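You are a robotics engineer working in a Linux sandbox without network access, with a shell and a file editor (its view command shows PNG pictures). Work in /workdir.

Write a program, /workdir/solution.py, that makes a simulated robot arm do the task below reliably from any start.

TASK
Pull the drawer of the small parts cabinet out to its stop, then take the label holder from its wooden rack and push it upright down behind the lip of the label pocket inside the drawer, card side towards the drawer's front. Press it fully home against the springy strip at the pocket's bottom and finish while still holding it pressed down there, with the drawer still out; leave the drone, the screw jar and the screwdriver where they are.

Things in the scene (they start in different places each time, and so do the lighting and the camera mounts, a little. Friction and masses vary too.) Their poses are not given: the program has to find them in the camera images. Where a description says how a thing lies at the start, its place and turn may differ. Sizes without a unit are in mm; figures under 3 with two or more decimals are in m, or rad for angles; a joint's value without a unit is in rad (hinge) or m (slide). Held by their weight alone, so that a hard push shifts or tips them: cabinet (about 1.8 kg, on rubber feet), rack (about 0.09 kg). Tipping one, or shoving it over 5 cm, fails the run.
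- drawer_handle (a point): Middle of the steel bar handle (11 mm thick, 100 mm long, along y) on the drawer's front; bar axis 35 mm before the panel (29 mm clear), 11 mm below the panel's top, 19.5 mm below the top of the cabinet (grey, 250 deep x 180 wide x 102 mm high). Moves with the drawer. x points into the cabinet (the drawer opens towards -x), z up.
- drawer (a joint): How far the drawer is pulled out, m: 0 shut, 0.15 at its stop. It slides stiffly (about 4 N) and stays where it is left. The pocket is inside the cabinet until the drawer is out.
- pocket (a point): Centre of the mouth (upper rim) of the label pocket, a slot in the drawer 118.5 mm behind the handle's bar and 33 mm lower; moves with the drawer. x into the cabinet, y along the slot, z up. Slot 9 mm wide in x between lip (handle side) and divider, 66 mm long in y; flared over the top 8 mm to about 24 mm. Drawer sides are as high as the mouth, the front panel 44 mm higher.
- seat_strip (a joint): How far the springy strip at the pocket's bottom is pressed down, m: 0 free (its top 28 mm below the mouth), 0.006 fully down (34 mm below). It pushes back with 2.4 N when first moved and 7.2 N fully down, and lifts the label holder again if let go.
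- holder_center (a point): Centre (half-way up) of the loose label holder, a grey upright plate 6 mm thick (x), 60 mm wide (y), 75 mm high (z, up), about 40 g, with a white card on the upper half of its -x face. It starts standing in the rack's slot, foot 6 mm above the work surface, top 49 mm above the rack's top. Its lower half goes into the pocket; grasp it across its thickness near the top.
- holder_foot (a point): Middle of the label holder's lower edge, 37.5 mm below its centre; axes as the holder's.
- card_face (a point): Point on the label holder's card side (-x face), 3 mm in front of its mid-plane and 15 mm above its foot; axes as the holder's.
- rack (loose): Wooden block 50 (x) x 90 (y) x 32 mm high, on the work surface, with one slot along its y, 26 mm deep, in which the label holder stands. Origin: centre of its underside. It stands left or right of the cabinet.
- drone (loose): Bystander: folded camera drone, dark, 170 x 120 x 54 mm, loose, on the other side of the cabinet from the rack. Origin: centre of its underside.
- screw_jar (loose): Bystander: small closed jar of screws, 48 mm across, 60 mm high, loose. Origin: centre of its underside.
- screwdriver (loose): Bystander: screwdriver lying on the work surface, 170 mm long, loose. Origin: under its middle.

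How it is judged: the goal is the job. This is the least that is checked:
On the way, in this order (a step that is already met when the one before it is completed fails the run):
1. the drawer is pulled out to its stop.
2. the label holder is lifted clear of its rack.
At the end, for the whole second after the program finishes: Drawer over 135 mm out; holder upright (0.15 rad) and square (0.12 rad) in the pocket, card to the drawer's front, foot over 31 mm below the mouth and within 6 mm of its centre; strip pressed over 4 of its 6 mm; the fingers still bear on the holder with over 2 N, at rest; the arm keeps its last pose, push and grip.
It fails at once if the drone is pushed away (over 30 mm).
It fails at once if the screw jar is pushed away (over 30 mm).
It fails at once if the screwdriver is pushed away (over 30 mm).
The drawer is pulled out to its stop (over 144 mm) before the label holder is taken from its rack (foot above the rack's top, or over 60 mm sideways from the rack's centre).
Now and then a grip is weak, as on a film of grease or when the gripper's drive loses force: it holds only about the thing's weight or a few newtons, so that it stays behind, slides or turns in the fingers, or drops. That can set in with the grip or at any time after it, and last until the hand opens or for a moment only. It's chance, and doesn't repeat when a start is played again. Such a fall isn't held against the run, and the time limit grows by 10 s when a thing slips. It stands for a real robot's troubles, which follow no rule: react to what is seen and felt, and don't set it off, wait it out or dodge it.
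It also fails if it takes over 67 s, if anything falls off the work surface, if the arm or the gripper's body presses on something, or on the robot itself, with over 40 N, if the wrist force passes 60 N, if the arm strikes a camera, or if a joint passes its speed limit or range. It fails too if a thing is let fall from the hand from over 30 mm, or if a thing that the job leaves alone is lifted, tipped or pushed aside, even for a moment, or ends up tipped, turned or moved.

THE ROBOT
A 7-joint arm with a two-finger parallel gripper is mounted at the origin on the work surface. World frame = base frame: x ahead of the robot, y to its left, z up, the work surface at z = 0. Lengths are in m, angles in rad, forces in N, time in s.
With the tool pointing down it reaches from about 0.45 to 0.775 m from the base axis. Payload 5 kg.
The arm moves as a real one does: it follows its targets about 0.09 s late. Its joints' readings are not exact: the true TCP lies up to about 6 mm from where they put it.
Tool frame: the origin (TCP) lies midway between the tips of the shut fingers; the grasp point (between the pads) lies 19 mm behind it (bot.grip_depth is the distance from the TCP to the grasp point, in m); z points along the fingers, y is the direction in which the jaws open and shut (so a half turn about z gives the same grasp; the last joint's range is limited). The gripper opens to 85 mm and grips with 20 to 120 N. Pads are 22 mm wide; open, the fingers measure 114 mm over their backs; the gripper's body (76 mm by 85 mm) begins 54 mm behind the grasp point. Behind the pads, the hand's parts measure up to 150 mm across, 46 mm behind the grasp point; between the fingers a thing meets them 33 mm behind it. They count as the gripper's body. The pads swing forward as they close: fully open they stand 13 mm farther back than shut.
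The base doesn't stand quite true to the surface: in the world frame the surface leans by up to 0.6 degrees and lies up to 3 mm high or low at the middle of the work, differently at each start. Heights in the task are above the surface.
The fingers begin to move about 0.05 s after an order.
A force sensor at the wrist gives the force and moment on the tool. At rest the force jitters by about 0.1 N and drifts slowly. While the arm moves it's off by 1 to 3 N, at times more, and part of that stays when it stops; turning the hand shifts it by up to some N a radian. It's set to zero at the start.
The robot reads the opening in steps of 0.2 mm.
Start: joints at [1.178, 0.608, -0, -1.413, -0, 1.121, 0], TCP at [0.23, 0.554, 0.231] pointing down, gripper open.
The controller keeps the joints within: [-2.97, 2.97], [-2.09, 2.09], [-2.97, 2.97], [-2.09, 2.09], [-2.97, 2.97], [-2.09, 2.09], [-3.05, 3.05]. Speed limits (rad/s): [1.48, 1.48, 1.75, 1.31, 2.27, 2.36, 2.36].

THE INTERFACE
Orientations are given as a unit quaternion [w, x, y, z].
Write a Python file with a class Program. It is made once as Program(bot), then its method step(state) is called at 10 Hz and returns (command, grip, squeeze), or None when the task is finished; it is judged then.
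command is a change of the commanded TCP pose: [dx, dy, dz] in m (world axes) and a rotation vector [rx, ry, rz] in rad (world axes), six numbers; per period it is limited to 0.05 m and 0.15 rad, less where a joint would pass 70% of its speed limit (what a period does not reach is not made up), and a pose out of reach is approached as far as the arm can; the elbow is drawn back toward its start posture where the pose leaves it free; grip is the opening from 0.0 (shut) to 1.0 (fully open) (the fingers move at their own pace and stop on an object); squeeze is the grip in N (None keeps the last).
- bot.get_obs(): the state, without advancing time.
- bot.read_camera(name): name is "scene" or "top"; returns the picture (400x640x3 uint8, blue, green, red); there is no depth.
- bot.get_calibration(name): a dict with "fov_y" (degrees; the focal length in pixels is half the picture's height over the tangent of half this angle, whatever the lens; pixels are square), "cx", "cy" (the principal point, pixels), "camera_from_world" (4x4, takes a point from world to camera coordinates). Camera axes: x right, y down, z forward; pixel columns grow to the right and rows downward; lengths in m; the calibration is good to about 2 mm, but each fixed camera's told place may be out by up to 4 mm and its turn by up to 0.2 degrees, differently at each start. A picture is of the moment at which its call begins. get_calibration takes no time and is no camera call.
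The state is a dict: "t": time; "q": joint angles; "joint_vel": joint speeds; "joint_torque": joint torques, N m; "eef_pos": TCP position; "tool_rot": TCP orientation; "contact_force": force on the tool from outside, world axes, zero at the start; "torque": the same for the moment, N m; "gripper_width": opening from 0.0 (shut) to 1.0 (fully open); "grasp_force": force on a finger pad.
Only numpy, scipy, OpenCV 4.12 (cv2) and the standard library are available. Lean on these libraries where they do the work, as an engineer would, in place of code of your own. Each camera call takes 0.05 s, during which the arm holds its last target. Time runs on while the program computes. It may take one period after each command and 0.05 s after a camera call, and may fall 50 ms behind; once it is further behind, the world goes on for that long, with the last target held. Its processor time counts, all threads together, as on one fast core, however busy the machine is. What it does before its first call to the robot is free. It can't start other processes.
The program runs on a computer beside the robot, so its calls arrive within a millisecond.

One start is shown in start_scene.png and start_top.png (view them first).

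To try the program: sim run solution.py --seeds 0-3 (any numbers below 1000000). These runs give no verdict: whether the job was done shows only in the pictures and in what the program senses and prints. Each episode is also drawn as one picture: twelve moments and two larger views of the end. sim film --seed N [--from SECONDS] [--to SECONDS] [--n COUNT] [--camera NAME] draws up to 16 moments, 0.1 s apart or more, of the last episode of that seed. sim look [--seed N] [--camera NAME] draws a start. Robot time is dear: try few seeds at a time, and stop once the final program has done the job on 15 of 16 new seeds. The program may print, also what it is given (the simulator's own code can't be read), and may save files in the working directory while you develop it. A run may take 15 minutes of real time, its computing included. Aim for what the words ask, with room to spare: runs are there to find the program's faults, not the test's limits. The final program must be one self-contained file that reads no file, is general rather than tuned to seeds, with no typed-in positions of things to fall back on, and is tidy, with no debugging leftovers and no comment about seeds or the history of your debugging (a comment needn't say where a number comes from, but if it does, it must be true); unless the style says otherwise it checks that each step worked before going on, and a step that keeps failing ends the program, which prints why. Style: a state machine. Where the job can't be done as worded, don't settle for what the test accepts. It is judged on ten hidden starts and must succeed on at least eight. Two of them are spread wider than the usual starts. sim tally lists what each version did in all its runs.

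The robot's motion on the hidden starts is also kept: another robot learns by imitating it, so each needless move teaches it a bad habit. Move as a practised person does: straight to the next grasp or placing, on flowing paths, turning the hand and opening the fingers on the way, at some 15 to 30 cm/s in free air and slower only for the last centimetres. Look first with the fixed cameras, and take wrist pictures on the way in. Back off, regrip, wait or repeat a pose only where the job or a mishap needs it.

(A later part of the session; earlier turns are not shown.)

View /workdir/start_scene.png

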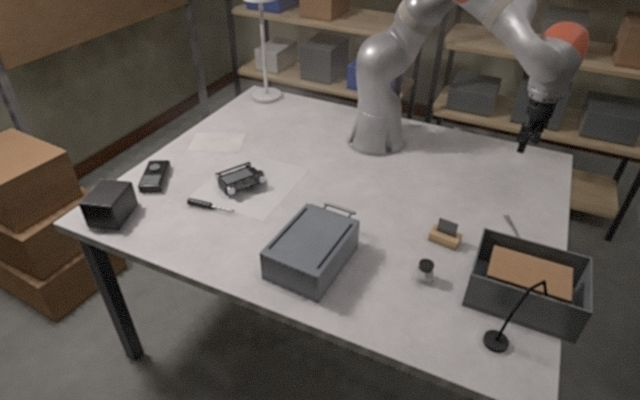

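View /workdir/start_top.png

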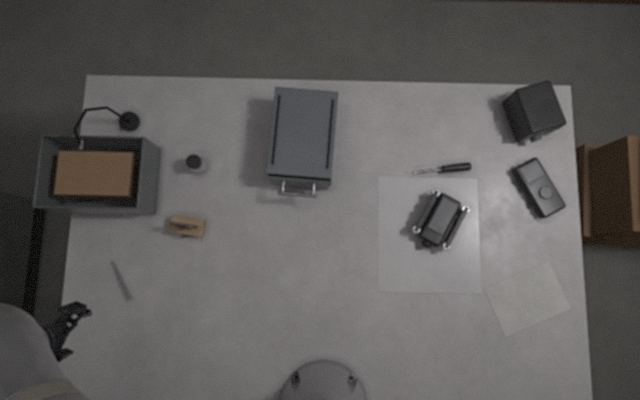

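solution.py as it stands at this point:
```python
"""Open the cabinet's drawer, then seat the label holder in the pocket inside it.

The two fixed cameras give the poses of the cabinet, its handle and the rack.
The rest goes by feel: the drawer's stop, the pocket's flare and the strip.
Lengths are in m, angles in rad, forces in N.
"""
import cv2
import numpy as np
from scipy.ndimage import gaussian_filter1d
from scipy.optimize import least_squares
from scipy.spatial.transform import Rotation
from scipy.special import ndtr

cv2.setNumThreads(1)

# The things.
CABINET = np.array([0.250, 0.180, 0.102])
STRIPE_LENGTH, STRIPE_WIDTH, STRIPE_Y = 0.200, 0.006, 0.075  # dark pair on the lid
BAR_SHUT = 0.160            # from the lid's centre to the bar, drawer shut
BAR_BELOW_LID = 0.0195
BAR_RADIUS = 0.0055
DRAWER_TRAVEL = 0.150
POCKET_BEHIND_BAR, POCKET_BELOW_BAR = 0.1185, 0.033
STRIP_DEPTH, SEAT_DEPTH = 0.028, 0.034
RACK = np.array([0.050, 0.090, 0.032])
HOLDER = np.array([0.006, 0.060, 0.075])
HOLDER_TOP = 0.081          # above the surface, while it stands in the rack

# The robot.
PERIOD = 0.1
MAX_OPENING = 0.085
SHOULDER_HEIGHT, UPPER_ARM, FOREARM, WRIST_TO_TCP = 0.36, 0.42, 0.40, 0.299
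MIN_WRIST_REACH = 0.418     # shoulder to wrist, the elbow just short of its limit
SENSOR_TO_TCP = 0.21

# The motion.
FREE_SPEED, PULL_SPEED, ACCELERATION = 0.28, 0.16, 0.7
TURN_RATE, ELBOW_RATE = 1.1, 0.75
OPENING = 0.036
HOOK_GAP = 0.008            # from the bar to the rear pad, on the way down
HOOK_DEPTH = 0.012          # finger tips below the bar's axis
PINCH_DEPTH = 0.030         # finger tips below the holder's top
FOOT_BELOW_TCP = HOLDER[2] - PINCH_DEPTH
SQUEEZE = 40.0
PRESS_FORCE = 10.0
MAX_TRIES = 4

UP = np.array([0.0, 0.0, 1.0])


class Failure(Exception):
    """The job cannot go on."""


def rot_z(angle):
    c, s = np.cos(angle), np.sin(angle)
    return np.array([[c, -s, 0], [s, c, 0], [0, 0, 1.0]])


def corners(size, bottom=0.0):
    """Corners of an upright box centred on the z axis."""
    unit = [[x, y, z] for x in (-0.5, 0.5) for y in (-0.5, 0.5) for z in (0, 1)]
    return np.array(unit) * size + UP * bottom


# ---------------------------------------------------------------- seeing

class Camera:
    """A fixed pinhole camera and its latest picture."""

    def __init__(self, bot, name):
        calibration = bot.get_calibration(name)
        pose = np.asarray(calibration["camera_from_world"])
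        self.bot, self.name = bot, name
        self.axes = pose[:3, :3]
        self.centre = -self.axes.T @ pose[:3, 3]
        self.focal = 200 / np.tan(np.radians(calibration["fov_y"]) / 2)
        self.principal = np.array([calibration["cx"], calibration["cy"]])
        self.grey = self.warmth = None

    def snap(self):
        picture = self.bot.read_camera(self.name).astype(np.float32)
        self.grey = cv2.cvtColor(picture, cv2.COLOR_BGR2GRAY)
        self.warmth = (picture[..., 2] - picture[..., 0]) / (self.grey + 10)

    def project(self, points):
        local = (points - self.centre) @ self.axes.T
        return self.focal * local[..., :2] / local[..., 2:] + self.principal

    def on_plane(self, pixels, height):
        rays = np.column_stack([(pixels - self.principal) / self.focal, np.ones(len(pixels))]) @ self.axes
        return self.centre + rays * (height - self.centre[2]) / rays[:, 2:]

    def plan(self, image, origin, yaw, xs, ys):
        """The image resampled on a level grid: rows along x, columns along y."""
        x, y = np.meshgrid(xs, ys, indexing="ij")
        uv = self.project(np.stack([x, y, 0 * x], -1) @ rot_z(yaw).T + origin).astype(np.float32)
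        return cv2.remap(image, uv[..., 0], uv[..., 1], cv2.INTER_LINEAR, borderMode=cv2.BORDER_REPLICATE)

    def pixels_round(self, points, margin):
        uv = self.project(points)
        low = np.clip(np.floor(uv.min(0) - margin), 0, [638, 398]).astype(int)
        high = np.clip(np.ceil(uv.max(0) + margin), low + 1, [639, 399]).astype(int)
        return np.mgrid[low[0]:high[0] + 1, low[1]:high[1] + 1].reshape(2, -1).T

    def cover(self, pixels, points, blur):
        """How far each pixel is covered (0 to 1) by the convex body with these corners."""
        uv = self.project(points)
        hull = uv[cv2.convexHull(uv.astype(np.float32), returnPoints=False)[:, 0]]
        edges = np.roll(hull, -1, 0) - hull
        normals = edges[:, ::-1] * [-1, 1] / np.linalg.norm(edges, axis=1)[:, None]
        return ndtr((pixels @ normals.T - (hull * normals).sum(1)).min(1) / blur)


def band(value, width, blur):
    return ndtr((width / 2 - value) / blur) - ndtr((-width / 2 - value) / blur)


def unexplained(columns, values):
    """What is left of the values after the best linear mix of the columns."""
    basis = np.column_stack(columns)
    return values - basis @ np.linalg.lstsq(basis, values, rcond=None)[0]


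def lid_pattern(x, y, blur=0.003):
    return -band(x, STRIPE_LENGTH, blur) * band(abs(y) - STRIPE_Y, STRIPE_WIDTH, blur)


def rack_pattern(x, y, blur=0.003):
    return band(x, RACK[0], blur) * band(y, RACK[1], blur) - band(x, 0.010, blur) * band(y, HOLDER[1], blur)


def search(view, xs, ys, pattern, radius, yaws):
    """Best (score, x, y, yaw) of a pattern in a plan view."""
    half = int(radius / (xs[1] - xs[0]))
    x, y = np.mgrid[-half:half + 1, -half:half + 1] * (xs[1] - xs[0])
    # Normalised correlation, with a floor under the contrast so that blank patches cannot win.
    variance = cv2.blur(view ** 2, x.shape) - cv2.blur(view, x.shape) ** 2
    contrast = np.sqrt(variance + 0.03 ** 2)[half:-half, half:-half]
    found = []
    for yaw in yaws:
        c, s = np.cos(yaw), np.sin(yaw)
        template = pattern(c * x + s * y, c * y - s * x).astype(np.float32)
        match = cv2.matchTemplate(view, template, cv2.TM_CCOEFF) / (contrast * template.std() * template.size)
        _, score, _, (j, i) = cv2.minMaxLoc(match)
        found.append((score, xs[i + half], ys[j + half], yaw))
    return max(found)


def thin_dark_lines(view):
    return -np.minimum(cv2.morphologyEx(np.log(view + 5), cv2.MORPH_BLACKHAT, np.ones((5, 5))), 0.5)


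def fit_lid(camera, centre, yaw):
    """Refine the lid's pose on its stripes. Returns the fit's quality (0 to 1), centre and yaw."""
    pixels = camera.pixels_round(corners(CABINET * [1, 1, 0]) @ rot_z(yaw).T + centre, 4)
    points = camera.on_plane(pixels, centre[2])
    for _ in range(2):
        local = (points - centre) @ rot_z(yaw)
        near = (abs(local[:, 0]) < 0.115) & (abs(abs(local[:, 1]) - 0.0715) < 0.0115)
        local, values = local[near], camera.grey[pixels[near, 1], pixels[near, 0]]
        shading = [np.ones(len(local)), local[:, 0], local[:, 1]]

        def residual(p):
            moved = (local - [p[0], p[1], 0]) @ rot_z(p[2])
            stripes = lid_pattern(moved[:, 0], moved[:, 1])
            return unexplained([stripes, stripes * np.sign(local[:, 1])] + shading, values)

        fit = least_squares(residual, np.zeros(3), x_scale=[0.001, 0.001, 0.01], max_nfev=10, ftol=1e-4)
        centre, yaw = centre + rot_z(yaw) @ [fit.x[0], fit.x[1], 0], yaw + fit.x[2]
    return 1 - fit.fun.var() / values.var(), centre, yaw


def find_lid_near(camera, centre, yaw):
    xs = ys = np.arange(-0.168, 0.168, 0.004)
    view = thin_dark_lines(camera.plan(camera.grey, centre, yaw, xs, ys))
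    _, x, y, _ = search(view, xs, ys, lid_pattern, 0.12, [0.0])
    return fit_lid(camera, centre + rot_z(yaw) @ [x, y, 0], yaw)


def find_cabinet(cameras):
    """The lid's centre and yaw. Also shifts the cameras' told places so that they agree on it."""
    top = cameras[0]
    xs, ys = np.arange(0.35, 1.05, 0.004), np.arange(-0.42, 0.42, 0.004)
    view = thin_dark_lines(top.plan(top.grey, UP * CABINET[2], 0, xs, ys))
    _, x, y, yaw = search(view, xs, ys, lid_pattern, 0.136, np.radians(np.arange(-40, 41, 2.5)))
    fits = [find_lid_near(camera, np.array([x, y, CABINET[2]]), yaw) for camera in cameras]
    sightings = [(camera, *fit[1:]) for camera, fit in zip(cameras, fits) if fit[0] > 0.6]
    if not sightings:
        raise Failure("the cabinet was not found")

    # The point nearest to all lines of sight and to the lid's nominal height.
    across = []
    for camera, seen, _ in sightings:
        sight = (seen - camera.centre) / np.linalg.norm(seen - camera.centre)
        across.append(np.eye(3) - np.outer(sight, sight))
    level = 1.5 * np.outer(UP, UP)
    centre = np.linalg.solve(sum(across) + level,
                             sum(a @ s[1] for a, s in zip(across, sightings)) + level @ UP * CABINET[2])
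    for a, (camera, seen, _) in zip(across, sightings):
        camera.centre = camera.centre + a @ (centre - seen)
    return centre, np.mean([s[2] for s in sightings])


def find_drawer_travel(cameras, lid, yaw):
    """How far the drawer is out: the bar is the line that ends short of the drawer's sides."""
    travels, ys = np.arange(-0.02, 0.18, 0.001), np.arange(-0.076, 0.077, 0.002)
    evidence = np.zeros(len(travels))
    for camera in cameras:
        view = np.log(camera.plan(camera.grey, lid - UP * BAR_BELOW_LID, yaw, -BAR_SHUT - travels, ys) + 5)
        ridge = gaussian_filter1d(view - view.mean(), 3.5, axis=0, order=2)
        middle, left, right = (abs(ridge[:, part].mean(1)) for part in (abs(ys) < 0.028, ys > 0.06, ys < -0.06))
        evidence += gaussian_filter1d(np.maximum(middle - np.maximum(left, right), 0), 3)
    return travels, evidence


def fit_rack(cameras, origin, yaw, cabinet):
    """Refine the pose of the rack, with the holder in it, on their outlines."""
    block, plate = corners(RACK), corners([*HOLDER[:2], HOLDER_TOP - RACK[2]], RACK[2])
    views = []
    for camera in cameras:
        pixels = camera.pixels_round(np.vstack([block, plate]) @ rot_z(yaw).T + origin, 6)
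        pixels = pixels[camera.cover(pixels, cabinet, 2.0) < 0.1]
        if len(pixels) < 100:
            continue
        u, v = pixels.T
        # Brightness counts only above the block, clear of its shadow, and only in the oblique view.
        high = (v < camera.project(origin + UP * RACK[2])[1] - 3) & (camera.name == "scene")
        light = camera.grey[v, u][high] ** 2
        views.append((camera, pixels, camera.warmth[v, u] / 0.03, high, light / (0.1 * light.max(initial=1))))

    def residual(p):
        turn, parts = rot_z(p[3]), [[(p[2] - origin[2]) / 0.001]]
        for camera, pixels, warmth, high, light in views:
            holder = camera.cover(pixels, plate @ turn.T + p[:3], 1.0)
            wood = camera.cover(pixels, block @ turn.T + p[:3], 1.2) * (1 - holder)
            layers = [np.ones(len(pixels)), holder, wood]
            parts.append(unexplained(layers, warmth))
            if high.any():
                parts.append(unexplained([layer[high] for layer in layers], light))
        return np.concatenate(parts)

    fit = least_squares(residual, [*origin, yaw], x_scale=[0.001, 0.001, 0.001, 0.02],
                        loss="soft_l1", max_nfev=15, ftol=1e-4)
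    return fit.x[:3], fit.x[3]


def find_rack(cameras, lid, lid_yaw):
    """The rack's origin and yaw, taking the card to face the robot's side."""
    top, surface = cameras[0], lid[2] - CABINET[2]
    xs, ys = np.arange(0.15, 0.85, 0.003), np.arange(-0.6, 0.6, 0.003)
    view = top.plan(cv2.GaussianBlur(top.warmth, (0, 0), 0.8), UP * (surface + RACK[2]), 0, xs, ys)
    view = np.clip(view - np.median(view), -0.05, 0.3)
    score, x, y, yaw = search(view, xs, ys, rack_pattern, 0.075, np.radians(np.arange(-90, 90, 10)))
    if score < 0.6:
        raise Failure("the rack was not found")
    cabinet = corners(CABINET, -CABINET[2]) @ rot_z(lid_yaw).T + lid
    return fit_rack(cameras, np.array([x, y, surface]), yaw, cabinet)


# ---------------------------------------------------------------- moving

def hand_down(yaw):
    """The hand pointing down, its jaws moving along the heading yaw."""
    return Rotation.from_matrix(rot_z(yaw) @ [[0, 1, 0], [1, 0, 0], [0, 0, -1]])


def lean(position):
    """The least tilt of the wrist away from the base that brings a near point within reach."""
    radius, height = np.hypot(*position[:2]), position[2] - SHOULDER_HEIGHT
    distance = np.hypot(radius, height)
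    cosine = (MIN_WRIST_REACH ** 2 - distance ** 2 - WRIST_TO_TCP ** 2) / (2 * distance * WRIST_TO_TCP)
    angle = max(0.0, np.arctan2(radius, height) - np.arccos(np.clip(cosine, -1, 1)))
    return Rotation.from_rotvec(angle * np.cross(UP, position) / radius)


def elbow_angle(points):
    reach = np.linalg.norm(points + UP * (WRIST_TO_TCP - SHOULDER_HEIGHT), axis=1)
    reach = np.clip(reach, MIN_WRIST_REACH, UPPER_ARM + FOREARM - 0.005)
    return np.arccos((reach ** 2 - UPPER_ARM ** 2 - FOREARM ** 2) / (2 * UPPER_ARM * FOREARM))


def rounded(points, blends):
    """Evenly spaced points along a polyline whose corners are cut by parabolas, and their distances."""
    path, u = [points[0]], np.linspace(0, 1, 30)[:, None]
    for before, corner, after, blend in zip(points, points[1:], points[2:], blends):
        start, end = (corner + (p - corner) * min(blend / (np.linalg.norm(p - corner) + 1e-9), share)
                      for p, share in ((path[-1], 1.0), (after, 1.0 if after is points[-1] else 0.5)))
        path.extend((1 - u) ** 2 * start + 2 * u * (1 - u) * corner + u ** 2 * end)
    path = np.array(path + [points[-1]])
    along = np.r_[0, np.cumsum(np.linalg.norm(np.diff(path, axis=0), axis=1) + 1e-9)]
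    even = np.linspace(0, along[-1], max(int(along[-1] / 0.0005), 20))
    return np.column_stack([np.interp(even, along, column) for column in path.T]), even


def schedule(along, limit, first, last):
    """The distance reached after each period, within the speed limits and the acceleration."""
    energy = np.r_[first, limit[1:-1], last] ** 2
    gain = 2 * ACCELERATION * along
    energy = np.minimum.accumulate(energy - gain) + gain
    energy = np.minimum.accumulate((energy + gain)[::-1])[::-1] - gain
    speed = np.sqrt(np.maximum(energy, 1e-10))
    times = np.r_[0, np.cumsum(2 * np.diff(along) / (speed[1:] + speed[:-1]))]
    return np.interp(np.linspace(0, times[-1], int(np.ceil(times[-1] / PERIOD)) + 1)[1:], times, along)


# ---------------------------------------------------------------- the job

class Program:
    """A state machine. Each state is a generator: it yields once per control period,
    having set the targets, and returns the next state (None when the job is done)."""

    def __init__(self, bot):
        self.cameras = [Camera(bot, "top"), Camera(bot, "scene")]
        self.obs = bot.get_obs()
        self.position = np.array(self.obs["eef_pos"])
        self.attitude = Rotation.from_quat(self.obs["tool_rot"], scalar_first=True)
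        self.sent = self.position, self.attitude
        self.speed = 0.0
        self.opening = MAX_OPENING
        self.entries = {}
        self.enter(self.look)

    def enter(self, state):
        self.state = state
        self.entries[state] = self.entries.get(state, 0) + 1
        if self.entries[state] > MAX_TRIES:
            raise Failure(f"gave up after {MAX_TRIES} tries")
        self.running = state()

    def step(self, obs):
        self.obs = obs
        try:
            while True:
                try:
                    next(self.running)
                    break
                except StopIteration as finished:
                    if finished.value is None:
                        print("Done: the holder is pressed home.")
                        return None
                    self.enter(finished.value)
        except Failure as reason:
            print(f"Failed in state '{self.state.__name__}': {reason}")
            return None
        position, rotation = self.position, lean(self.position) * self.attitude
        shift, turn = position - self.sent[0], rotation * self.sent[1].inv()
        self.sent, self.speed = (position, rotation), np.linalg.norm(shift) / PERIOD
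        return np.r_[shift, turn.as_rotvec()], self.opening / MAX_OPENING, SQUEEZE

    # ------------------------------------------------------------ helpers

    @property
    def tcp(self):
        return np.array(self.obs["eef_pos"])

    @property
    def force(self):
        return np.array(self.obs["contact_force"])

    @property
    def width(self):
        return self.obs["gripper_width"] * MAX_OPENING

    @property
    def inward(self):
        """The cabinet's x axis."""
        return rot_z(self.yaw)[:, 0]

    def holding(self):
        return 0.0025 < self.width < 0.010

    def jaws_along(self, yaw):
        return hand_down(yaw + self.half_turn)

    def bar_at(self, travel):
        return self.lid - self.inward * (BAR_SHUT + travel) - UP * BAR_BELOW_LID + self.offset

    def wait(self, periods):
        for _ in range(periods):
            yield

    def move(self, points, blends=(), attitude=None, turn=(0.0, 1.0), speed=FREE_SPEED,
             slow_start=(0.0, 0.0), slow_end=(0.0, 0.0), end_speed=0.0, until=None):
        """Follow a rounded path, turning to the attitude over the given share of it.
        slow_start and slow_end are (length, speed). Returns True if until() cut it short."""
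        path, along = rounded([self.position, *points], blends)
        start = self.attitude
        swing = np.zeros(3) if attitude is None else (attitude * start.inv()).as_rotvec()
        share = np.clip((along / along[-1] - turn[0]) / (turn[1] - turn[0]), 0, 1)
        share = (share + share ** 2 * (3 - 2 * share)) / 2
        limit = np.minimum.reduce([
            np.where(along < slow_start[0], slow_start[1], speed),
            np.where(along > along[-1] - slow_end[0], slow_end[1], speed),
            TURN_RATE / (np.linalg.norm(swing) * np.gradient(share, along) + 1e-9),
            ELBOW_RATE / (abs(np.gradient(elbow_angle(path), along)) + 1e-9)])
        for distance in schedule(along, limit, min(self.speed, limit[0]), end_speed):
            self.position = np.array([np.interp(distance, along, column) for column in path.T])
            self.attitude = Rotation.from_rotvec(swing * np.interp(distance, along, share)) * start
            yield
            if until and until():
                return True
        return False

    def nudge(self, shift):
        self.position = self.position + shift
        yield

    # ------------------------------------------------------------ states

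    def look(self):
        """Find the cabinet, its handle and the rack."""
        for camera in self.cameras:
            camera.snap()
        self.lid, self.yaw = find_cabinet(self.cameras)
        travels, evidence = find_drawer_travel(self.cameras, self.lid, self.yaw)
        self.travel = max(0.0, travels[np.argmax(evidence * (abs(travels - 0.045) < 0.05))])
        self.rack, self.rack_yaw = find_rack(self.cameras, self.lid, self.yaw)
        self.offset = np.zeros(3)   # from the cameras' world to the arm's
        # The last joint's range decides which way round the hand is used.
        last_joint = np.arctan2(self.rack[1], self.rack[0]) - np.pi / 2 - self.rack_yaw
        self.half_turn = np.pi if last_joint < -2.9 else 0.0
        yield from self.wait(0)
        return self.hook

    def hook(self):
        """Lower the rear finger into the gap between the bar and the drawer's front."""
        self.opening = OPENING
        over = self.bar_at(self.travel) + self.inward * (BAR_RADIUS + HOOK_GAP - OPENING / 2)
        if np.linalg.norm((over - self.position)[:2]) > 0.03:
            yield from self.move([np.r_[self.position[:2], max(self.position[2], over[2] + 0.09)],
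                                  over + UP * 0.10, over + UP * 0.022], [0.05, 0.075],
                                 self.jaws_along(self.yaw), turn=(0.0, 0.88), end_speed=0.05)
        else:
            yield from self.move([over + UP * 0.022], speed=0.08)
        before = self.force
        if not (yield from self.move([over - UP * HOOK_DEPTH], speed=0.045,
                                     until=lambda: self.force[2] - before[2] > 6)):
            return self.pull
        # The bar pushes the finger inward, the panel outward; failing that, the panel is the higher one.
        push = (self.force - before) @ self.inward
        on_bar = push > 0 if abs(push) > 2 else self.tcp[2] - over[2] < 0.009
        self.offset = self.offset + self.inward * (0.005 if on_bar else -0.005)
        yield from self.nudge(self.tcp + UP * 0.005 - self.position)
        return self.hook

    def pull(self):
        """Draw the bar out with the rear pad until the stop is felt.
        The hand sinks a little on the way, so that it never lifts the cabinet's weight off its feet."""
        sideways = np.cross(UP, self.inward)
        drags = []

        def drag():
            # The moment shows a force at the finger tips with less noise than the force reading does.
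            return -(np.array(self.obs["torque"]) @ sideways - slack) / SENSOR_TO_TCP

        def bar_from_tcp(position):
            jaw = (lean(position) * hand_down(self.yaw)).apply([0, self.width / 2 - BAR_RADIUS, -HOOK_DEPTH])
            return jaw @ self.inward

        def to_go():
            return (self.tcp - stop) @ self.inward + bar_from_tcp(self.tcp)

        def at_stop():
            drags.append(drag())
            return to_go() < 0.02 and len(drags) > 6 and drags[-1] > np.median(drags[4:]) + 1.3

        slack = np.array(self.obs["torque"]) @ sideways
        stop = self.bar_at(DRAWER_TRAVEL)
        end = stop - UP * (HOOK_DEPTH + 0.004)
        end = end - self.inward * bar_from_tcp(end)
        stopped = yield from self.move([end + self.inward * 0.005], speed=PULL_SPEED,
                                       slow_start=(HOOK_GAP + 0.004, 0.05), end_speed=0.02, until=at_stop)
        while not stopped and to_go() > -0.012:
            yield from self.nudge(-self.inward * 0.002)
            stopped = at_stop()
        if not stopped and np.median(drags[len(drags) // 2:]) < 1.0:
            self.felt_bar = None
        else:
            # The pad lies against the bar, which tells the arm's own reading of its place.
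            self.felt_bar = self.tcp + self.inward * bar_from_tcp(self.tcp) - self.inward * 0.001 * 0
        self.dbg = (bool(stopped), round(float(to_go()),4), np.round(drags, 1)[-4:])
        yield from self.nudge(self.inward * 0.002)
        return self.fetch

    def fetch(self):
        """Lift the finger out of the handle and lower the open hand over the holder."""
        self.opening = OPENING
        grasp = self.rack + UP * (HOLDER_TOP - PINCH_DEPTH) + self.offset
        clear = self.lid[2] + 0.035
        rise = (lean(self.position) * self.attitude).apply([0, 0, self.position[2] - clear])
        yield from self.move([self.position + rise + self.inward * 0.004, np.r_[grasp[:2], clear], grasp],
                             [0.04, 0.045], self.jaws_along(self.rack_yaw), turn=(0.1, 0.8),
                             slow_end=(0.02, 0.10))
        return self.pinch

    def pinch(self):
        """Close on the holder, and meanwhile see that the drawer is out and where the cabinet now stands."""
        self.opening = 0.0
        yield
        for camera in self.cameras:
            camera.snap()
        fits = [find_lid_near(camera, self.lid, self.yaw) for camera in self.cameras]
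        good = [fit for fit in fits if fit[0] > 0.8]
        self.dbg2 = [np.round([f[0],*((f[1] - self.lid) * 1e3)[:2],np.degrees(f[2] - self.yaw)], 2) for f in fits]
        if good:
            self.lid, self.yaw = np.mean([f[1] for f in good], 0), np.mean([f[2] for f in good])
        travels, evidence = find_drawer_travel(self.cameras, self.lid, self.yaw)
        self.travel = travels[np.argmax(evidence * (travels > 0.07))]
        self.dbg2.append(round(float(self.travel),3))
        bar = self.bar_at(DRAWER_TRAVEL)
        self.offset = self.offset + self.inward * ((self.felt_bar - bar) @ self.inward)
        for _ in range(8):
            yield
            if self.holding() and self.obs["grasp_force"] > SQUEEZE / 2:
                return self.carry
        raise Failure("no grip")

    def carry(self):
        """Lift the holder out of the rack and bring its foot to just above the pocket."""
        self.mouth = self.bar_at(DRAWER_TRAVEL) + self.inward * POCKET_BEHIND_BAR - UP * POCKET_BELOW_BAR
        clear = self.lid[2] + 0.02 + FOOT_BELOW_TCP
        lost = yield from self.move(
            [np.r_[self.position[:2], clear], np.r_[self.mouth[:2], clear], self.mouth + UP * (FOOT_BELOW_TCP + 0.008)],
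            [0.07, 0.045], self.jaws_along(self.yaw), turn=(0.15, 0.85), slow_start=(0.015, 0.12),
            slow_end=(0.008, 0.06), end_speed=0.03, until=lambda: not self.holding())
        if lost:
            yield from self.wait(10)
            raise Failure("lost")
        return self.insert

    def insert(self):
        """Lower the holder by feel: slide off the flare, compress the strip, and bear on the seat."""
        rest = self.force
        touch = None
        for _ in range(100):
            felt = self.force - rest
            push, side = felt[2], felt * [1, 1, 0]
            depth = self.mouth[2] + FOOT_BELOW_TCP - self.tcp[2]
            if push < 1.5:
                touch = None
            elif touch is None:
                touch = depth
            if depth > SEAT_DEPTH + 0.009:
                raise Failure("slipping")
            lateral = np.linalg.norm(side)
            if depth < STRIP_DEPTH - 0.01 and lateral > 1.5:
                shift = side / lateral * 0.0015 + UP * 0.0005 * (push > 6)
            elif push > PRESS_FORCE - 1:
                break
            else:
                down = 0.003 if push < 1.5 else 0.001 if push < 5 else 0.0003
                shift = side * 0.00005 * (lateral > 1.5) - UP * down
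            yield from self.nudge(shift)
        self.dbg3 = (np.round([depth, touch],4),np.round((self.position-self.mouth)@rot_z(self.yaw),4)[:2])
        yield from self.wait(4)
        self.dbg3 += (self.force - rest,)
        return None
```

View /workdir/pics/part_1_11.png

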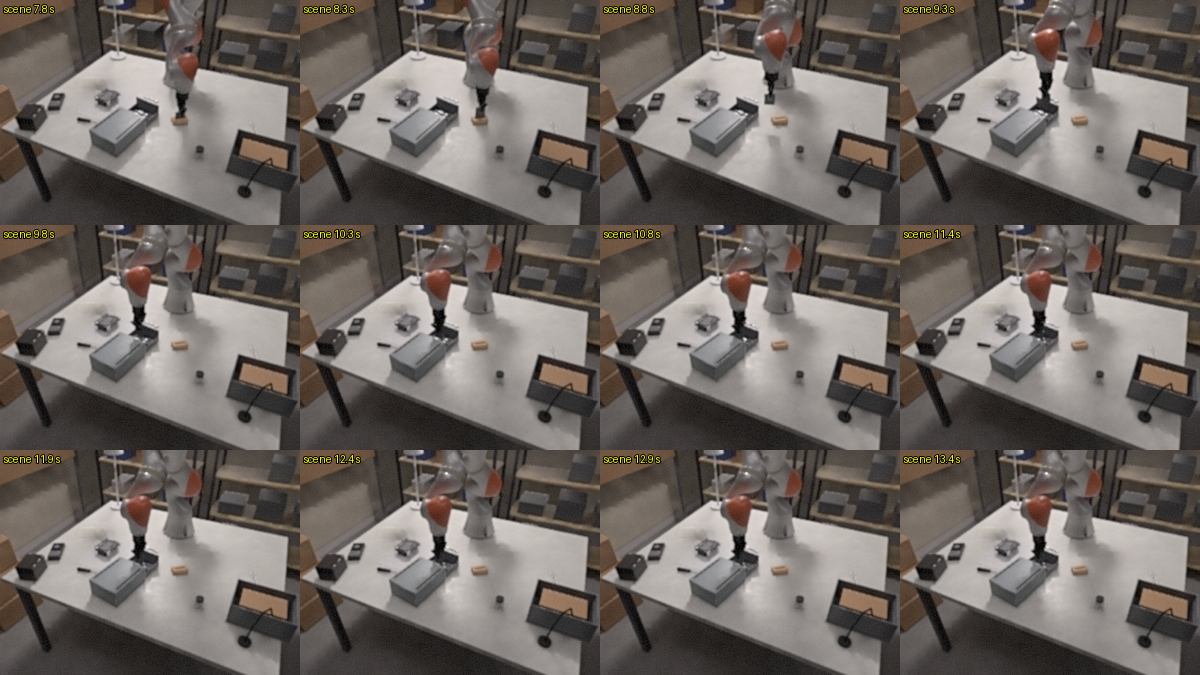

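```bash
cd /workdir; python3 - <<'EOF'
s=open('solution.py').read()
a=s.index('def find_drawer_travel'); b=s.index('def fit_rack')
s=s[:a]+'''def find_drawer_travel(cameras, lid, yaw, least, most):
    """How far the drawer is out: the bar is the line that ends short of the drawer's sides."""
    travels, ys = np.arange(least - 0.02, most + 0.02, 0.001), np.arange(-0.076, 0.077, 0.002)
    evidence = np.zeros(len(travels))
    for camera in cameras:
        view = np.log(camera.plan(camera.grey, lid - UP * BAR_BELOW_LID, yaw, -BAR_SHUT - travels, ys) + 5)
        ridge = gaussian_filter1d(view - view.mean(), 3.5, axis=0, order=2)
        middle, left, right = (abs(ridge[:, part].mean(1)) for part in (abs(ys) < 0.028, ys > 0.06, ys < -0.06))
        evidence += gaussian_filter1d(np.maximum(middle - np.maximum(left, right), 0), 3)
    return np.clip(travels[20:-20][np.argmax(evidence[20:-20])], 0, DRAWER_TRAVEL)


'''+s[b:]
s=s.replace("HOOK_GAP = 0.008 ","HOOK_GAP = 0.005 ").replace("PINCH_DEPTH = 0.030","PINCH_DEPTH = 0.028")
s=s.replace("SENSOR_TO_TCP = 0.21\n","SENSOR_TO_TCP = 0.21        # lever arm in the moment readings\n")
s=s.replace("HOOK_DEPTH = 0.012          # finger tips below the bar's axis\n","HOOK_DEPTH = 0.012          # finger tips below the bar's axis\nHOOK_SINK = 0.004           # further descent during the pull\n")
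s=s.replace("PRESS_FORCE = 10.0\nMAX_TRIES = 4","TOUCH_FORCE = 1.5\nSEAT_FORCE = 8.5            # more than the strip alone can give\nMAX_TRIES = 4")
a=s.index('    def nudge(self')
s=s[:a]+'''    def nudge(self, shift):
        self.position = self.position + shift
        yield

    def lower_gently(self, target):
        """Go down to the target by way of the point above it, when something may be in the way."""
        over = np.r_[target[:2], max(self.position[2], target[2])]
        rest = self.force
        if (yield from self.move([over, target], [0.01], speed=0.15, slow_end=(0.05, 0.04),
                                 until=lambda: self.force[2] - rest[2] > 6)):
            yield from self.nudge(self.tcp + UP * 0.001 - self.position)

    def close_on_holder(self):
        """Shut the fingers. Returns whether they grip the holder firmly."""
        self.opening = 0.0
        for _ in range(8):
            yield
            if self.holding() and self.firm():
                return True
        return False

    # ------------------------------------------------------------ states

    def look(self):
        """Find the cabinet, its handle and the rack."""
        for camera in self.cameras:
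            camera.snap()
        self.lid, self.yaw = find_cabinet(self.cameras)
        self.travel = find_drawer_travel(self.cameras, self.lid, self.yaw, -0.004, 0.085)
        self.rack, self.rack_yaw = find_rack(self.cameras, self.lid, self.yaw)
        # The last joint's range decides which way round the hand is used.
        last_joint = np.arctan2(self.rack[1], self.rack[0]) - np.pi / 2 - self.rack_yaw
        self.half_turn = np.pi if last_joint < -2.9 else 0.0
        yield from ()
        return self.reach

    def reach(self):
        """Bring the rear finger over the gap between the bar and the drawer's front."""
        self.opening = OPENING
        over = self.hook_point()
        clear = over[2] + 0.09
        points = [np.r_[over[:2], clear], over + UP * (HOOK_DEPTH + 0.02)]
        if self.position[2] < clear:
            points.insert(0, np.r_[self.position[:2], clear])
        yield from self.move(points, [0.04, 0.06][3 - len(points):], self.jaws_along(self.yaw),
                             turn=(0.12 * (len(points) - 2), 0.88), end_speed=0.05)
        return self.hook

    def hook(self):
        """Lower the finger into the gap, giving way to the bar or the panel if it brushes them."""
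        rest, self.slack = self.force, self.moment
        goal = self.hook_point()
        while self.position[2] > goal[2] + 1e-6:
            felt = self.force - rest
            push = felt @ self.inward
            if felt[2] > 8:
                # The bar pushes the finger inward, the panel outward; also, the panel is the higher one.
                on_bar = push > 0 if abs(push) > 2.5 else self.tcp[2] - goal[2] < HOOK_DEPTH + 0.008
                self.offset = self.offset + self.inward * (0.004 if on_bar else -0.004)
                yield from self.nudge(self.tcp + UP * 0.004 - self.position)
                yield from self.move([np.r_[self.hook_point()[:2], self.position[2]]], speed=0.05)
                return self.hook
            aside = self.inward * np.sign(push) * 0.001 * (abs(push) > 2.5)
            yield from self.nudge(aside - UP * min(0.0045, self.position[2] - goal[2]))
        return self.pull

    def pull(self):
        """Draw the bar out with the rear pad until the stop is felt. The hand does not clamp the bar
        and sinks a little on the way: any lift would take the cabinet's weight off its feet."""
        stop = self.bar_at(DRAWER_TRAVEL)
        drags = []

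        def bar_from_tcp(position):
            along_hand = [0, self.width / 2 - BAR_RADIUS, -HOOK_DEPTH - HOOK_SINK]
            return (lean(position) * hand_down(self.yaw)).apply(along_hand) @ self.inward + FINGER_FLEX

        def to_go():
            return (self.tcp - stop) @ self.inward + bar_from_tcp(self.tcp)

        def at_stop():
            # The moment shows a force at the finger tips with less noise than the force reading does.
            drags.append((self.slack - self.moment) @ np.cross(UP, self.inward) / SENSOR_TO_TCP)
            return to_go() < 0.02 and len(drags) > 5 and drags[-1] > np.median(drags[3:]) + 1.3

        end = stop - UP * (HOOK_DEPTH + HOOK_SINK)
        end = end + self.inward * (0.005 - bar_from_tcp(end))
        stopped = False
        if (self.position - end) @ self.inward > 0.002:
            stopped = yield from self.move([end], speed=PULL_SPEED, slow_start=(HOOK_GAP + 0.005, 0.05),
                                           end_speed=0.02, until=at_stop)
        while not stopped and to_go() > -0.013:
            yield from self.nudge(-self.inward * 0.002)
            stopped = at_stop()
        hooked = np.median(drags[len(drags) // 2:]) > 1.0
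        self.stop_felt = stopped and hooked
        self.felt_bar = stop + self.inward * to_go() if hooked else None
        self.dbg = (bool(stopped), round(float(to_go()),4), np.round(drags, 1)[-4:])
        if self.stop_felt:
            self.offset = self.offset + self.inward * to_go()
        yield from self.nudge(self.inward * 0.002)
        return self.fetch

    def fetch(self):
        """Lift the finger out of the handle and lower the open hand over the holder."""
        grasp = self.grasp_point()
        clear = self.lid[2] + 0.035
        rise = (lean(self.position) * self.attitude).apply([0, 0, self.position[2] - clear])
        yield from self.move([self.position + rise + self.inward * 0.003, np.r_[grasp[:2], clear], grasp],
                             [0.04, 0.045], self.jaws_along(self.rack_yaw), turn=(0.1, 0.8),
                             slow_end=(0.02, 0.10))
        return self.check_drawer

    def check_drawer(self):
        """While the fingers close, see that the drawer is out and where the cabinet now stands."""
        if self.stop_felt:
            self.opening = 0.0
        yield
        for camera in self.cameras:
            camera.snap()
        fits = [find_lid_near(camera, self.lid, self.yaw) for camera in self.cameras]
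        good = [fit for fit in fits if fit[0] > 0.8]
        self.dbg2 = [np.round([f[0],*((f[1] - self.lid) * 1e3)[:2],np.degrees(f[2] - self.yaw)], 2) for f in fits]
        if good:
            self.lid, self.yaw = np.mean([fit[1] for fit in good], 0), np.mean([fit[2] for fit in good])
        if self.felt_bar is None:
            window = self.travel - 0.03, self.travel + 0.06
        else:
            pulled = (self.bar_at(0) - self.felt_bar) @ self.inward
            window = pulled - 0.015, pulled + 0.015
        self.travel = find_drawer_travel(self.cameras, self.lid, self.yaw, *window)
        self.dbg2.append(round(float(self.travel),3))
        if self.felt_bar is None or self.travel < (0.138 if self.stop_felt else 0.145):
            print(f"The drawer is only {self.travel * 1000:.0f} mm out: pulling again.")
            self.opening = OPENING
            yield from self.wait(2)
            return self.reach
        # The pad lay against the bar, which ties the cameras' world to the arm's.
        self.offset = self.offset + self.inward * ((self.felt_bar - self.bar_at(DRAWER_TRAVEL)) @ self.inward)
        return self.pinch

    def pinch(self):
        """Grip the holder in its rack."""
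        if (yield from self.close_on_holder()):
            return self.carry
        if self.width < 0.002:
            raise Failure("the holder is not in its rack; it cannot be picked up from anywhere else")
        return self.regrip_in_rack

    def regrip_in_rack(self):
        """After a weak or lost grip: set the holder back, if it is still in hand, and take it anew."""
        print("Weak grip at the rack: gripping again.")
        if not self.holding():
            self.opening = OPENING
            yield from self.move([self.position + UP * 0.001], attitude=self.jaws_along(self.rack_yaw))
            yield from self.wait(2)
        yield from self.lower_gently(self.grasp_point())
        if self.opening < OPENING:
            self.opening = OPENING
            yield from self.wait(3)
            yield from self.lower_gently(self.grasp_point())
        return self.pinch

    def carry(self):
        """Lift the holder out of the rack and bring its foot to just above the pocket."""
        start, over = self.position, self.pocket_point(-0.006)
        clear = self.lid[2] + 0.02 + FOOT_BELOW_TCP
        # A hand that had to lean at the rack holds the holder turned by that much about the jaws' axis.
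        roll = (self.attitude.inv() * lean(start) * self.attitude).as_rotvec() * [0, 1, 0]

        def trouble():
            in_rack = self.position[2] - start[2] < 0.028 and np.linalg.norm(self.position - start) < 0.028
            return not self.holding() or (in_rack and not self.firm())

        if not (yield from self.move([np.r_[start[:2], clear], np.r_[over[:2], clear], over], [0.07, 0.045],
                                     self.jaws_along(self.yaw) * Rotation.from_rotvec(roll), turn=(0.15, 0.85),
                                     slow_start=(0.015, 0.12), slow_end=(0.008, 0.06), end_speed=0.03,
                                     until=trouble)):
            self.rest = self.force, self.moment
            return self.insert
        if np.linalg.norm((self.tcp - start)[:2]) < 0.04:
            return self.regrip_in_rack
        if np.linalg.norm((self.tcp - over)[:2]) < 0.02:
            return self.regrip_in_pocket
        raise Failure("the holder slipped out on the way; it cannot be picked up lying flat")

    def insert(self):
        """Lower the holder by feel. The flare stops it at once; the strip gives way, and then the seat stops it."""
        last_free, bumps = self.depth(), 0
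        while True:
            (along, across, push), contact_y = self.load()
            depth = self.depth()
            weak = not self.firm() and push > TOUCH_FORCE and depth > STRIP_DEPTH - 0.004
            if weak or not self.holding() or depth > SEAT_DEPTH + 0.007:
                return self.regrip_in_pocket
            if push < TOUCH_FORCE:
                last_free = depth
            if push > SEAT_FORCE:
                if depth - last_free > 0.0045:
                    return self.hold
                bumps += 1
                if bumps > 8:
                    raise Failure("the holder does not go into the pocket")
                yield from self.step_off_flare(along / push, across / push, contact_y)
                last_free = self.depth()
                continue
            side = rot_z(self.yaw) @ [along, across, 0]
            rubbing = np.linalg.norm(side) > TOUCH_FORCE + 0.25 * push
            if push < TOUCH_FORCE:
                down = 0.002 if 0.002 < depth < 0.011 or depth > STRIP_DEPTH - 0.005 else 0.004
            else:
                down = 0.001 if push < 5.5 else 0.0004
            yield from self.nudge(rubbing * 0.0005 * side / np.linalg.norm(side) - UP * down)

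    def step_off_flare(self, along, across, contact_y):
        """Unload the holder and shift it the way the flare pushes (forces as shares of the vertical one)."""
        along += 0.15   # under any vertical load the arm gives inward, and friction answers outward
        on_end = abs(contact_y) > 0.015 and (abs(along) < 0.2 or -across * np.sign(contact_y) > 0.1)
        on_side = abs(along) > 0.2 or not on_end
        shift = rot_z(self.yaw) @ [0.002 * np.sign(along) * on_side, -0.0035 * np.sign(contact_y) * on_end, 0]
        self.dbg4 = getattr(self,'dbg4',[]) + [np.round([self.depth()*1e3,along,across,contact_y*1e3,*(shift@rot_z(self.yaw))[:2]*1e3],2)]
        self.offset = self.offset + shift
        yield from self.nudge(shift / 2 + UP * (self.tcp[2] + 0.001 - self.position[2]))
        yield from self.nudge(shift / 2)
        yield

    def regrip_in_pocket(self):
        """After a slip: let the holder stand by itself on the strip, and take it anew at the right height."""
        print("The holder slipped in the fingers: gripping again in the pocket.")
        if self.holding():
            while self.load()[0][2] > TOUCH_FORCE and self.depth() > 0:
                yield from self.nudge(UP * 0.002)
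        self.opening = 0.024
        yield from self.wait(3)
        yield from self.move([self.position + UP * 0.0001], attitude=self.jaws_along(self.yaw))
        yield from self.lower_gently(self.pocket_point(STRIP_DEPTH))
        yield
        self.rest = self.force, self.moment
        self.regripped = True
        if (yield from self.close_on_holder()):
            return self.insert
        if self.width < 0.002:
            raise Failure("the holder is not in the pocket; it cannot be picked up lying flat")
        return self.regrip_in_pocket

    def hold(self):
        """See that the holder sits square and that the push stays."""
        yield from self.wait(3)
        (_, _, push), contact_y = self.load()
        self.dbg3 = (np.round([self.depth()*1e3, push, contact_y*1e3],1))
        # A holder that slid in the fingers seats too early, and one that turned stands on a corner.
        askew = self.depth() < SEAT_DEPTH - 0.009 or (abs(contact_y) > 0.022 and not self.regripped)
        if askew or push < SEAT_FORCE - 1 or not self.firm():
            return self.regrip_in_pocket
        return None
'''
s=s.replace('''    @property
    def width(self):''','''    @property
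    def moment(self):
        return np.array(self.obs["torque"])

    @property
    def width(self):''')
s=s.replace('''    def jaws_along(self''','''    def firm(self):
        return self.obs["grasp_force"] > SQUEEZE / 2

    def load(self):
        """The force on the holder's foot in the cabinet's axes, and where along the foot it acts."""
        force, moment = (self.force - self.rest[0]) @ rot_z(self.yaw), (self.moment - self.rest[1]) @ self.inward
        return force, (moment - (SENSOR_TO_TCP + FOOT_BELOW_TCP) * force[1]) / max(force[2], TOUCH_FORCE)

    def jaws_along(self''')
s=s.replace('''    def wait(self, periods)''','''    def hook_point(self):
        return self.bar_at(self.travel) + self.inward * (BAR_RADIUS + HOOK_GAP - OPENING / 2) - UP * HOOK_DEPTH

    def grasp_point(self):
        return self.rack + UP * (HOLDER_TOP - PINCH_DEPTH) + self.offset

    def pocket_point(self, depth):
        """The TCP's place with the holder's foot this deep in the pocket."""
        return (self.bar_at(DRAWER_TRAVEL) + self.inward * POCKET_BEHIND_BAR
                + UP * (FOOT_BELOW_TCP - POCKET_BELOW_BAR - depth))

    def depth(self):
        return self.pocket_point(0)[2] - self.tcp[2]

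    def wait(self, periods)''')
s=s.replace("        self.entries = {}\n","        self.offset = np.zeros(3)   # from the cameras' world to the arm's, as found by touch\n        self.regripped = False\n        self.entries = {}\n")
s=s.replace("\n# The motion.","FINGER_FLEX = 0.0           # x\n\n# The motion.")
open('solution.py','w').write(s)
EOF
cat > probe.py <<'EOF'
_P2=Program
class Program(_P2):
    def nudge(s,shift):
        if s.state.__name__=='insert' and s.depth()>.013 and not hasattr(s,'dbg5') and shift[2]<0:
            s.dbg5=[]
            s.position=s.position-UP*.003
            yield from s.wait(3)
            p0=s.position; f0=s.moment; R=rot_z(s.yaw)
            for d in (R[:,0],-R[:,0],R[:,1],-R[:,1]):
                for k in range(30):
                    s.position=s.position+d*.0005; yield
                    if np.linalg.norm((s.moment-f0)[:2])>.25: break
                s.dbg5.append(round(float((s.tcp-p0)@d*1e3),1)); s.position=p0; yield from s.wait(2)
            e=s.dbg5; s.dbg5=('probe',e,'centre',round((e[0]-e[1])/2,1),round((e[2]-e[3])/2,1))
        yield from super().nudge(shift)
EOF
cat solution.py wrap.py probe.py > dev.py; cat > run.sh <<'EOF'
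sim run ${2:-dev.py} --seeds $1 | grep -v 'drawn\|printed:' | sed 's/array//g; s/(forces smoothed.*limit)//'
EOF
chmod +x run.sh; ./run.sh 8-15
```

```text
seed 8: stopped at 9.51 s: the program stopped with an error, or used up its computing time (9.51 s, 0.11 s of it while the program computed)
  peaks : {'wrist_N': 7.92, 'joint_speed': 0.67}
    /workdir/dev.py:647: RuntimeWarning: invalid value encountered in divide
      yield from self.nudge(rubbing * 0.0005 * side / np.linalg.norm(side) - UP * down)
    Traceback (most recent call last):
      File "/workdir/dev.py", line 708, in step
        r=super().step(obs)
      File "/workdir/dev.py", line 351, in step
        position, rotation = self.position, lean(self.position) * self.attitude
                                            ~~~~~~~~~~~~~~~~~~~~^~~~~~~~~~~~~~~
      File "scipy/spatial/transform/_rotation.pyx", line 2692, in scipy.spatial.transform._rotation.Rotation.__mul__
      File "scipy/spatial/transform/_rotation.pyx", line 870, in scipy.spatial.transform._rotation.Rotation.__init__
    ValueError: Found zero norm quaternions in `quat`.
    /workdir/logs/1799220831_26343.pkl
seed 9: stopped at 9.70 s: the program stopped with an error, or used up its computing time (9.7 s, 0.1 s of it while the program computed)
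  peaks : {'wrist_N': 9.18, 'joint_speed': 0.56}
    /workdir/dev.py:647: RuntimeWarning: invalid value encountered in divide
      yield from self.nudge(rubbing * 0.0005 * side / np.linalg.norm(side) - UP * down)
    Traceback (most recent call last):
      File "/workdir/dev.py", line 708, in step
        r=super().step(obs)
      File "/workdir/dev.py", line 351, in step
        position, rotation = self.position, lean(self.position) * self.attitude
                                            ~~~~~~~~~~~~~~~~~~~~^~~~~~~~~~~~~~~
      File "scipy/spatial/transform/_rotation.pyx", line 2692, in scipy.spatial.transform._rotation.Rotation.__mul__
      File "scipy/spatial/transform/_rotation.pyx", line 870, in scipy.spatial.transform._rotation.Rotation.__init__
    ValueError: Found zero norm quaternions in `quat`.
    /workdir/logs/1799220831_26345.pkl
seed 10: stopped at 10.60 s: the program stopped with an error, or used up its computing time (10.6 s, 0.1 s of it while the program computed)
  peaks : {'wrist_N': 7.98, 'joint_speed': 0.43}
    /workdir/dev.py:647: RuntimeWarning: invalid value encountered in divide
      yield from self.nudge(rubbing * 0.0005 * side / np.linalg.norm(side) - UP * down)
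    Traceback (most recent call last):
      File "/workdir/dev.py", line 708, in step
        r=super().step(obs)
      File "/workdir/dev.py", line 351, in step
        position, rotation = self.position, lean(self.position) * self.attitude
                                            ~~~~~~~~~~~~~~~~~~~~^~~~~~~~~~~~~~~
      File "scipy/spatial/transform/_rotation.pyx", line 2692, in scipy.spatial.transform._rotation.Rotation.__mul__
      File "scipy/spatial/transform/_rotation.pyx", line 870, in scipy.spatial.transform._rotation.Rotation.__init__
    ValueError: Found zero norm quaternions in `quat`.
    /workdir/logs/1799220831_26344.pkl
seed 11: stopped at 9.70 s: the program stopped with an error, or used up its computing time (9.7 s, 0.1 s of it while the program computed)
  peaks : {'wrist_N': 9.39, 'joint_speed': 0.4}
    /workdir/dev.py:647: RuntimeWarning: invalid value encountered in divide
      yield from self.nudge(rubbing * 0.0005 * side / np.linalg.norm(side) - UP * down)
    Traceback (most recent call last):
      File "/workdir/dev.py", line 708, in step
        r=super().step(obs)
      File "/workdir/dev.py", line 351, in step
        position, rotation = self.position, lean(self.position) * self.attitude
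                                            ~~~~~~~~~~~~~~~~~~~~^~~~~~~~~~~~~~~
      File "scipy/spatial/transform/_rotation.pyx", line 2692, in scipy.spatial.transform._rotation.Rotation.__mul__
      File "scipy/spatial/transform/_rotation.pyx", line 870, in scipy.spatial.transform._rotation.Rotation.__init__
    ValueError: Found zero norm quaternions in `quat`.
    /workdir/logs/1799220831_26346.pkl
seed 12: stopped at 10.49 s: the program stopped with an error, or used up its computing time (10.49 s, 0.09 s of it while the program computed)
  peaks : {'wrist_N': 8.36, 'joint_speed': 0.52}
    /workdir/dev.py:647: RuntimeWarning: invalid value encountered in divide
      yield from self.nudge(rubbing * 0.0005 * side / np.linalg.norm(side) - UP * down)
    Traceback (most recent call last):
      File "/workdir/dev.py", line 708, in step
        r=super().step(obs)
      File "/workdir/dev.py", line 351, in step
        position, rotation = self.position, lean(self.position) * self.attitude
                                            ~~~~~~~~~~~~~~~~~~~~^~~~~~~~~~~~~~~
      File "scipy/spatial/transform/_rotation.pyx", line 2692, in scipy.spatial.transform._rotation.Rotation.__mul__
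      File "scipy/spatial/transform/_rotation.pyx", line 870, in scipy.spatial.transform._rotation.Rotation.__init__
    ValueError: Found zero norm quaternions in `quat`.
    /workdir/logs/1799220837_27123.pkl
seed 13: stopped at 11.30 s: the program stopped with an error, or used up its computing time (11.3 s, 0.1 s of it while the program computed)
  peaks : {'wrist_N': 9.25, 'joint_speed': 0.55}
    /workdir/dev.py:647: RuntimeWarning: invalid value encountered in divide
      yield from self.nudge(rubbing * 0.0005 * side / np.linalg.norm(side) - UP * down)
    Traceback (most recent call last):
      File "/workdir/dev.py", line 708, in step
        r=super().step(obs)
      File "/workdir/dev.py", line 351, in step
        position, rotation = self.position, lean(self.position) * self.attitude
                                            ~~~~~~~~~~~~~~~~~~~~^~~~~~~~~~~~~~~
      File "scipy/spatial/transform/_rotation.pyx", line 2692, in scipy.spatial.transform._rotation.Rotation.__mul__
      File "scipy/spatial/transform/_rotation.pyx", line 870, in scipy.spatial.transform._rotation.Rotation.__init__
    ValueError: Found zero norm quaternions in `quat`.
    /workdir/logs/1799220838_27126.pkl
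seed 14: stopped at 9.30 s: the program stopped with an error, or used up its computing time (9.3 s, 0.1 s of it while the program computed)
  peaks : {'wrist_N': 7.58, 'joint_speed': 0.53}
    /workdir/dev.py:647: RuntimeWarning: invalid value encountered in divide
      yield from self.nudge(rubbing * 0.0005 * side / np.linalg.norm(side) - UP * down)
    Traceback (most recent call last):
      File "/workdir/dev.py", line 708, in step
        r=super().step(obs)
      File "/workdir/dev.py", line 351, in step
        position, rotation = self.position, lean(self.position) * self.attitude
                                            ~~~~~~~~~~~~~~~~~~~~^~~~~~~~~~~~~~~
      File "scipy/spatial/transform/_rotation.pyx", line 2692, in scipy.spatial.transform._rotation.Rotation.__mul__
      File "scipy/spatial/transform/_rotation.pyx", line 870, in scipy.spatial.transform._rotation.Rotation.__init__
    ValueError: Found zero norm quaternions in `quat`.
    /workdir/logs/1799220839_27129.pkl
seed 15: stopped at 10.00 s: the program stopped with an error, or used up its computing time (10.0 s, 0.1 s of it while the program computed)
  peaks : {'wrist_N': 7.75, 'joint_speed': 0.41}
    /workdir/dev.py:647: RuntimeWarning: invalid value encountered in divide
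      yield from self.nudge(rubbing * 0.0005 * side / np.linalg.norm(side) - UP * down)
    Traceback (most recent call last):
      File "/workdir/dev.py", line 708, in step
        r=super().step(obs)
      File "/workdir/dev.py", line 351, in step
        position, rotation = self.position, lean(self.position) * self.attitude
                                            ~~~~~~~~~~~~~~~~~~~~^~~~~~~~~~~~~~~
      File "scipy/spatial/transform/_rotation.pyx", line 2692, in scipy.spatial.transform._rotation.Rotation.__mul__
      File "scipy/spatial/transform/_rotation.pyx", line 870, in scipy.spatial.transform._rotation.Rotation.__init__
    ValueError: Found zero norm quaternions in `quat`.
    /workdir/logs/1799220839_27132.pkl
8 run
```

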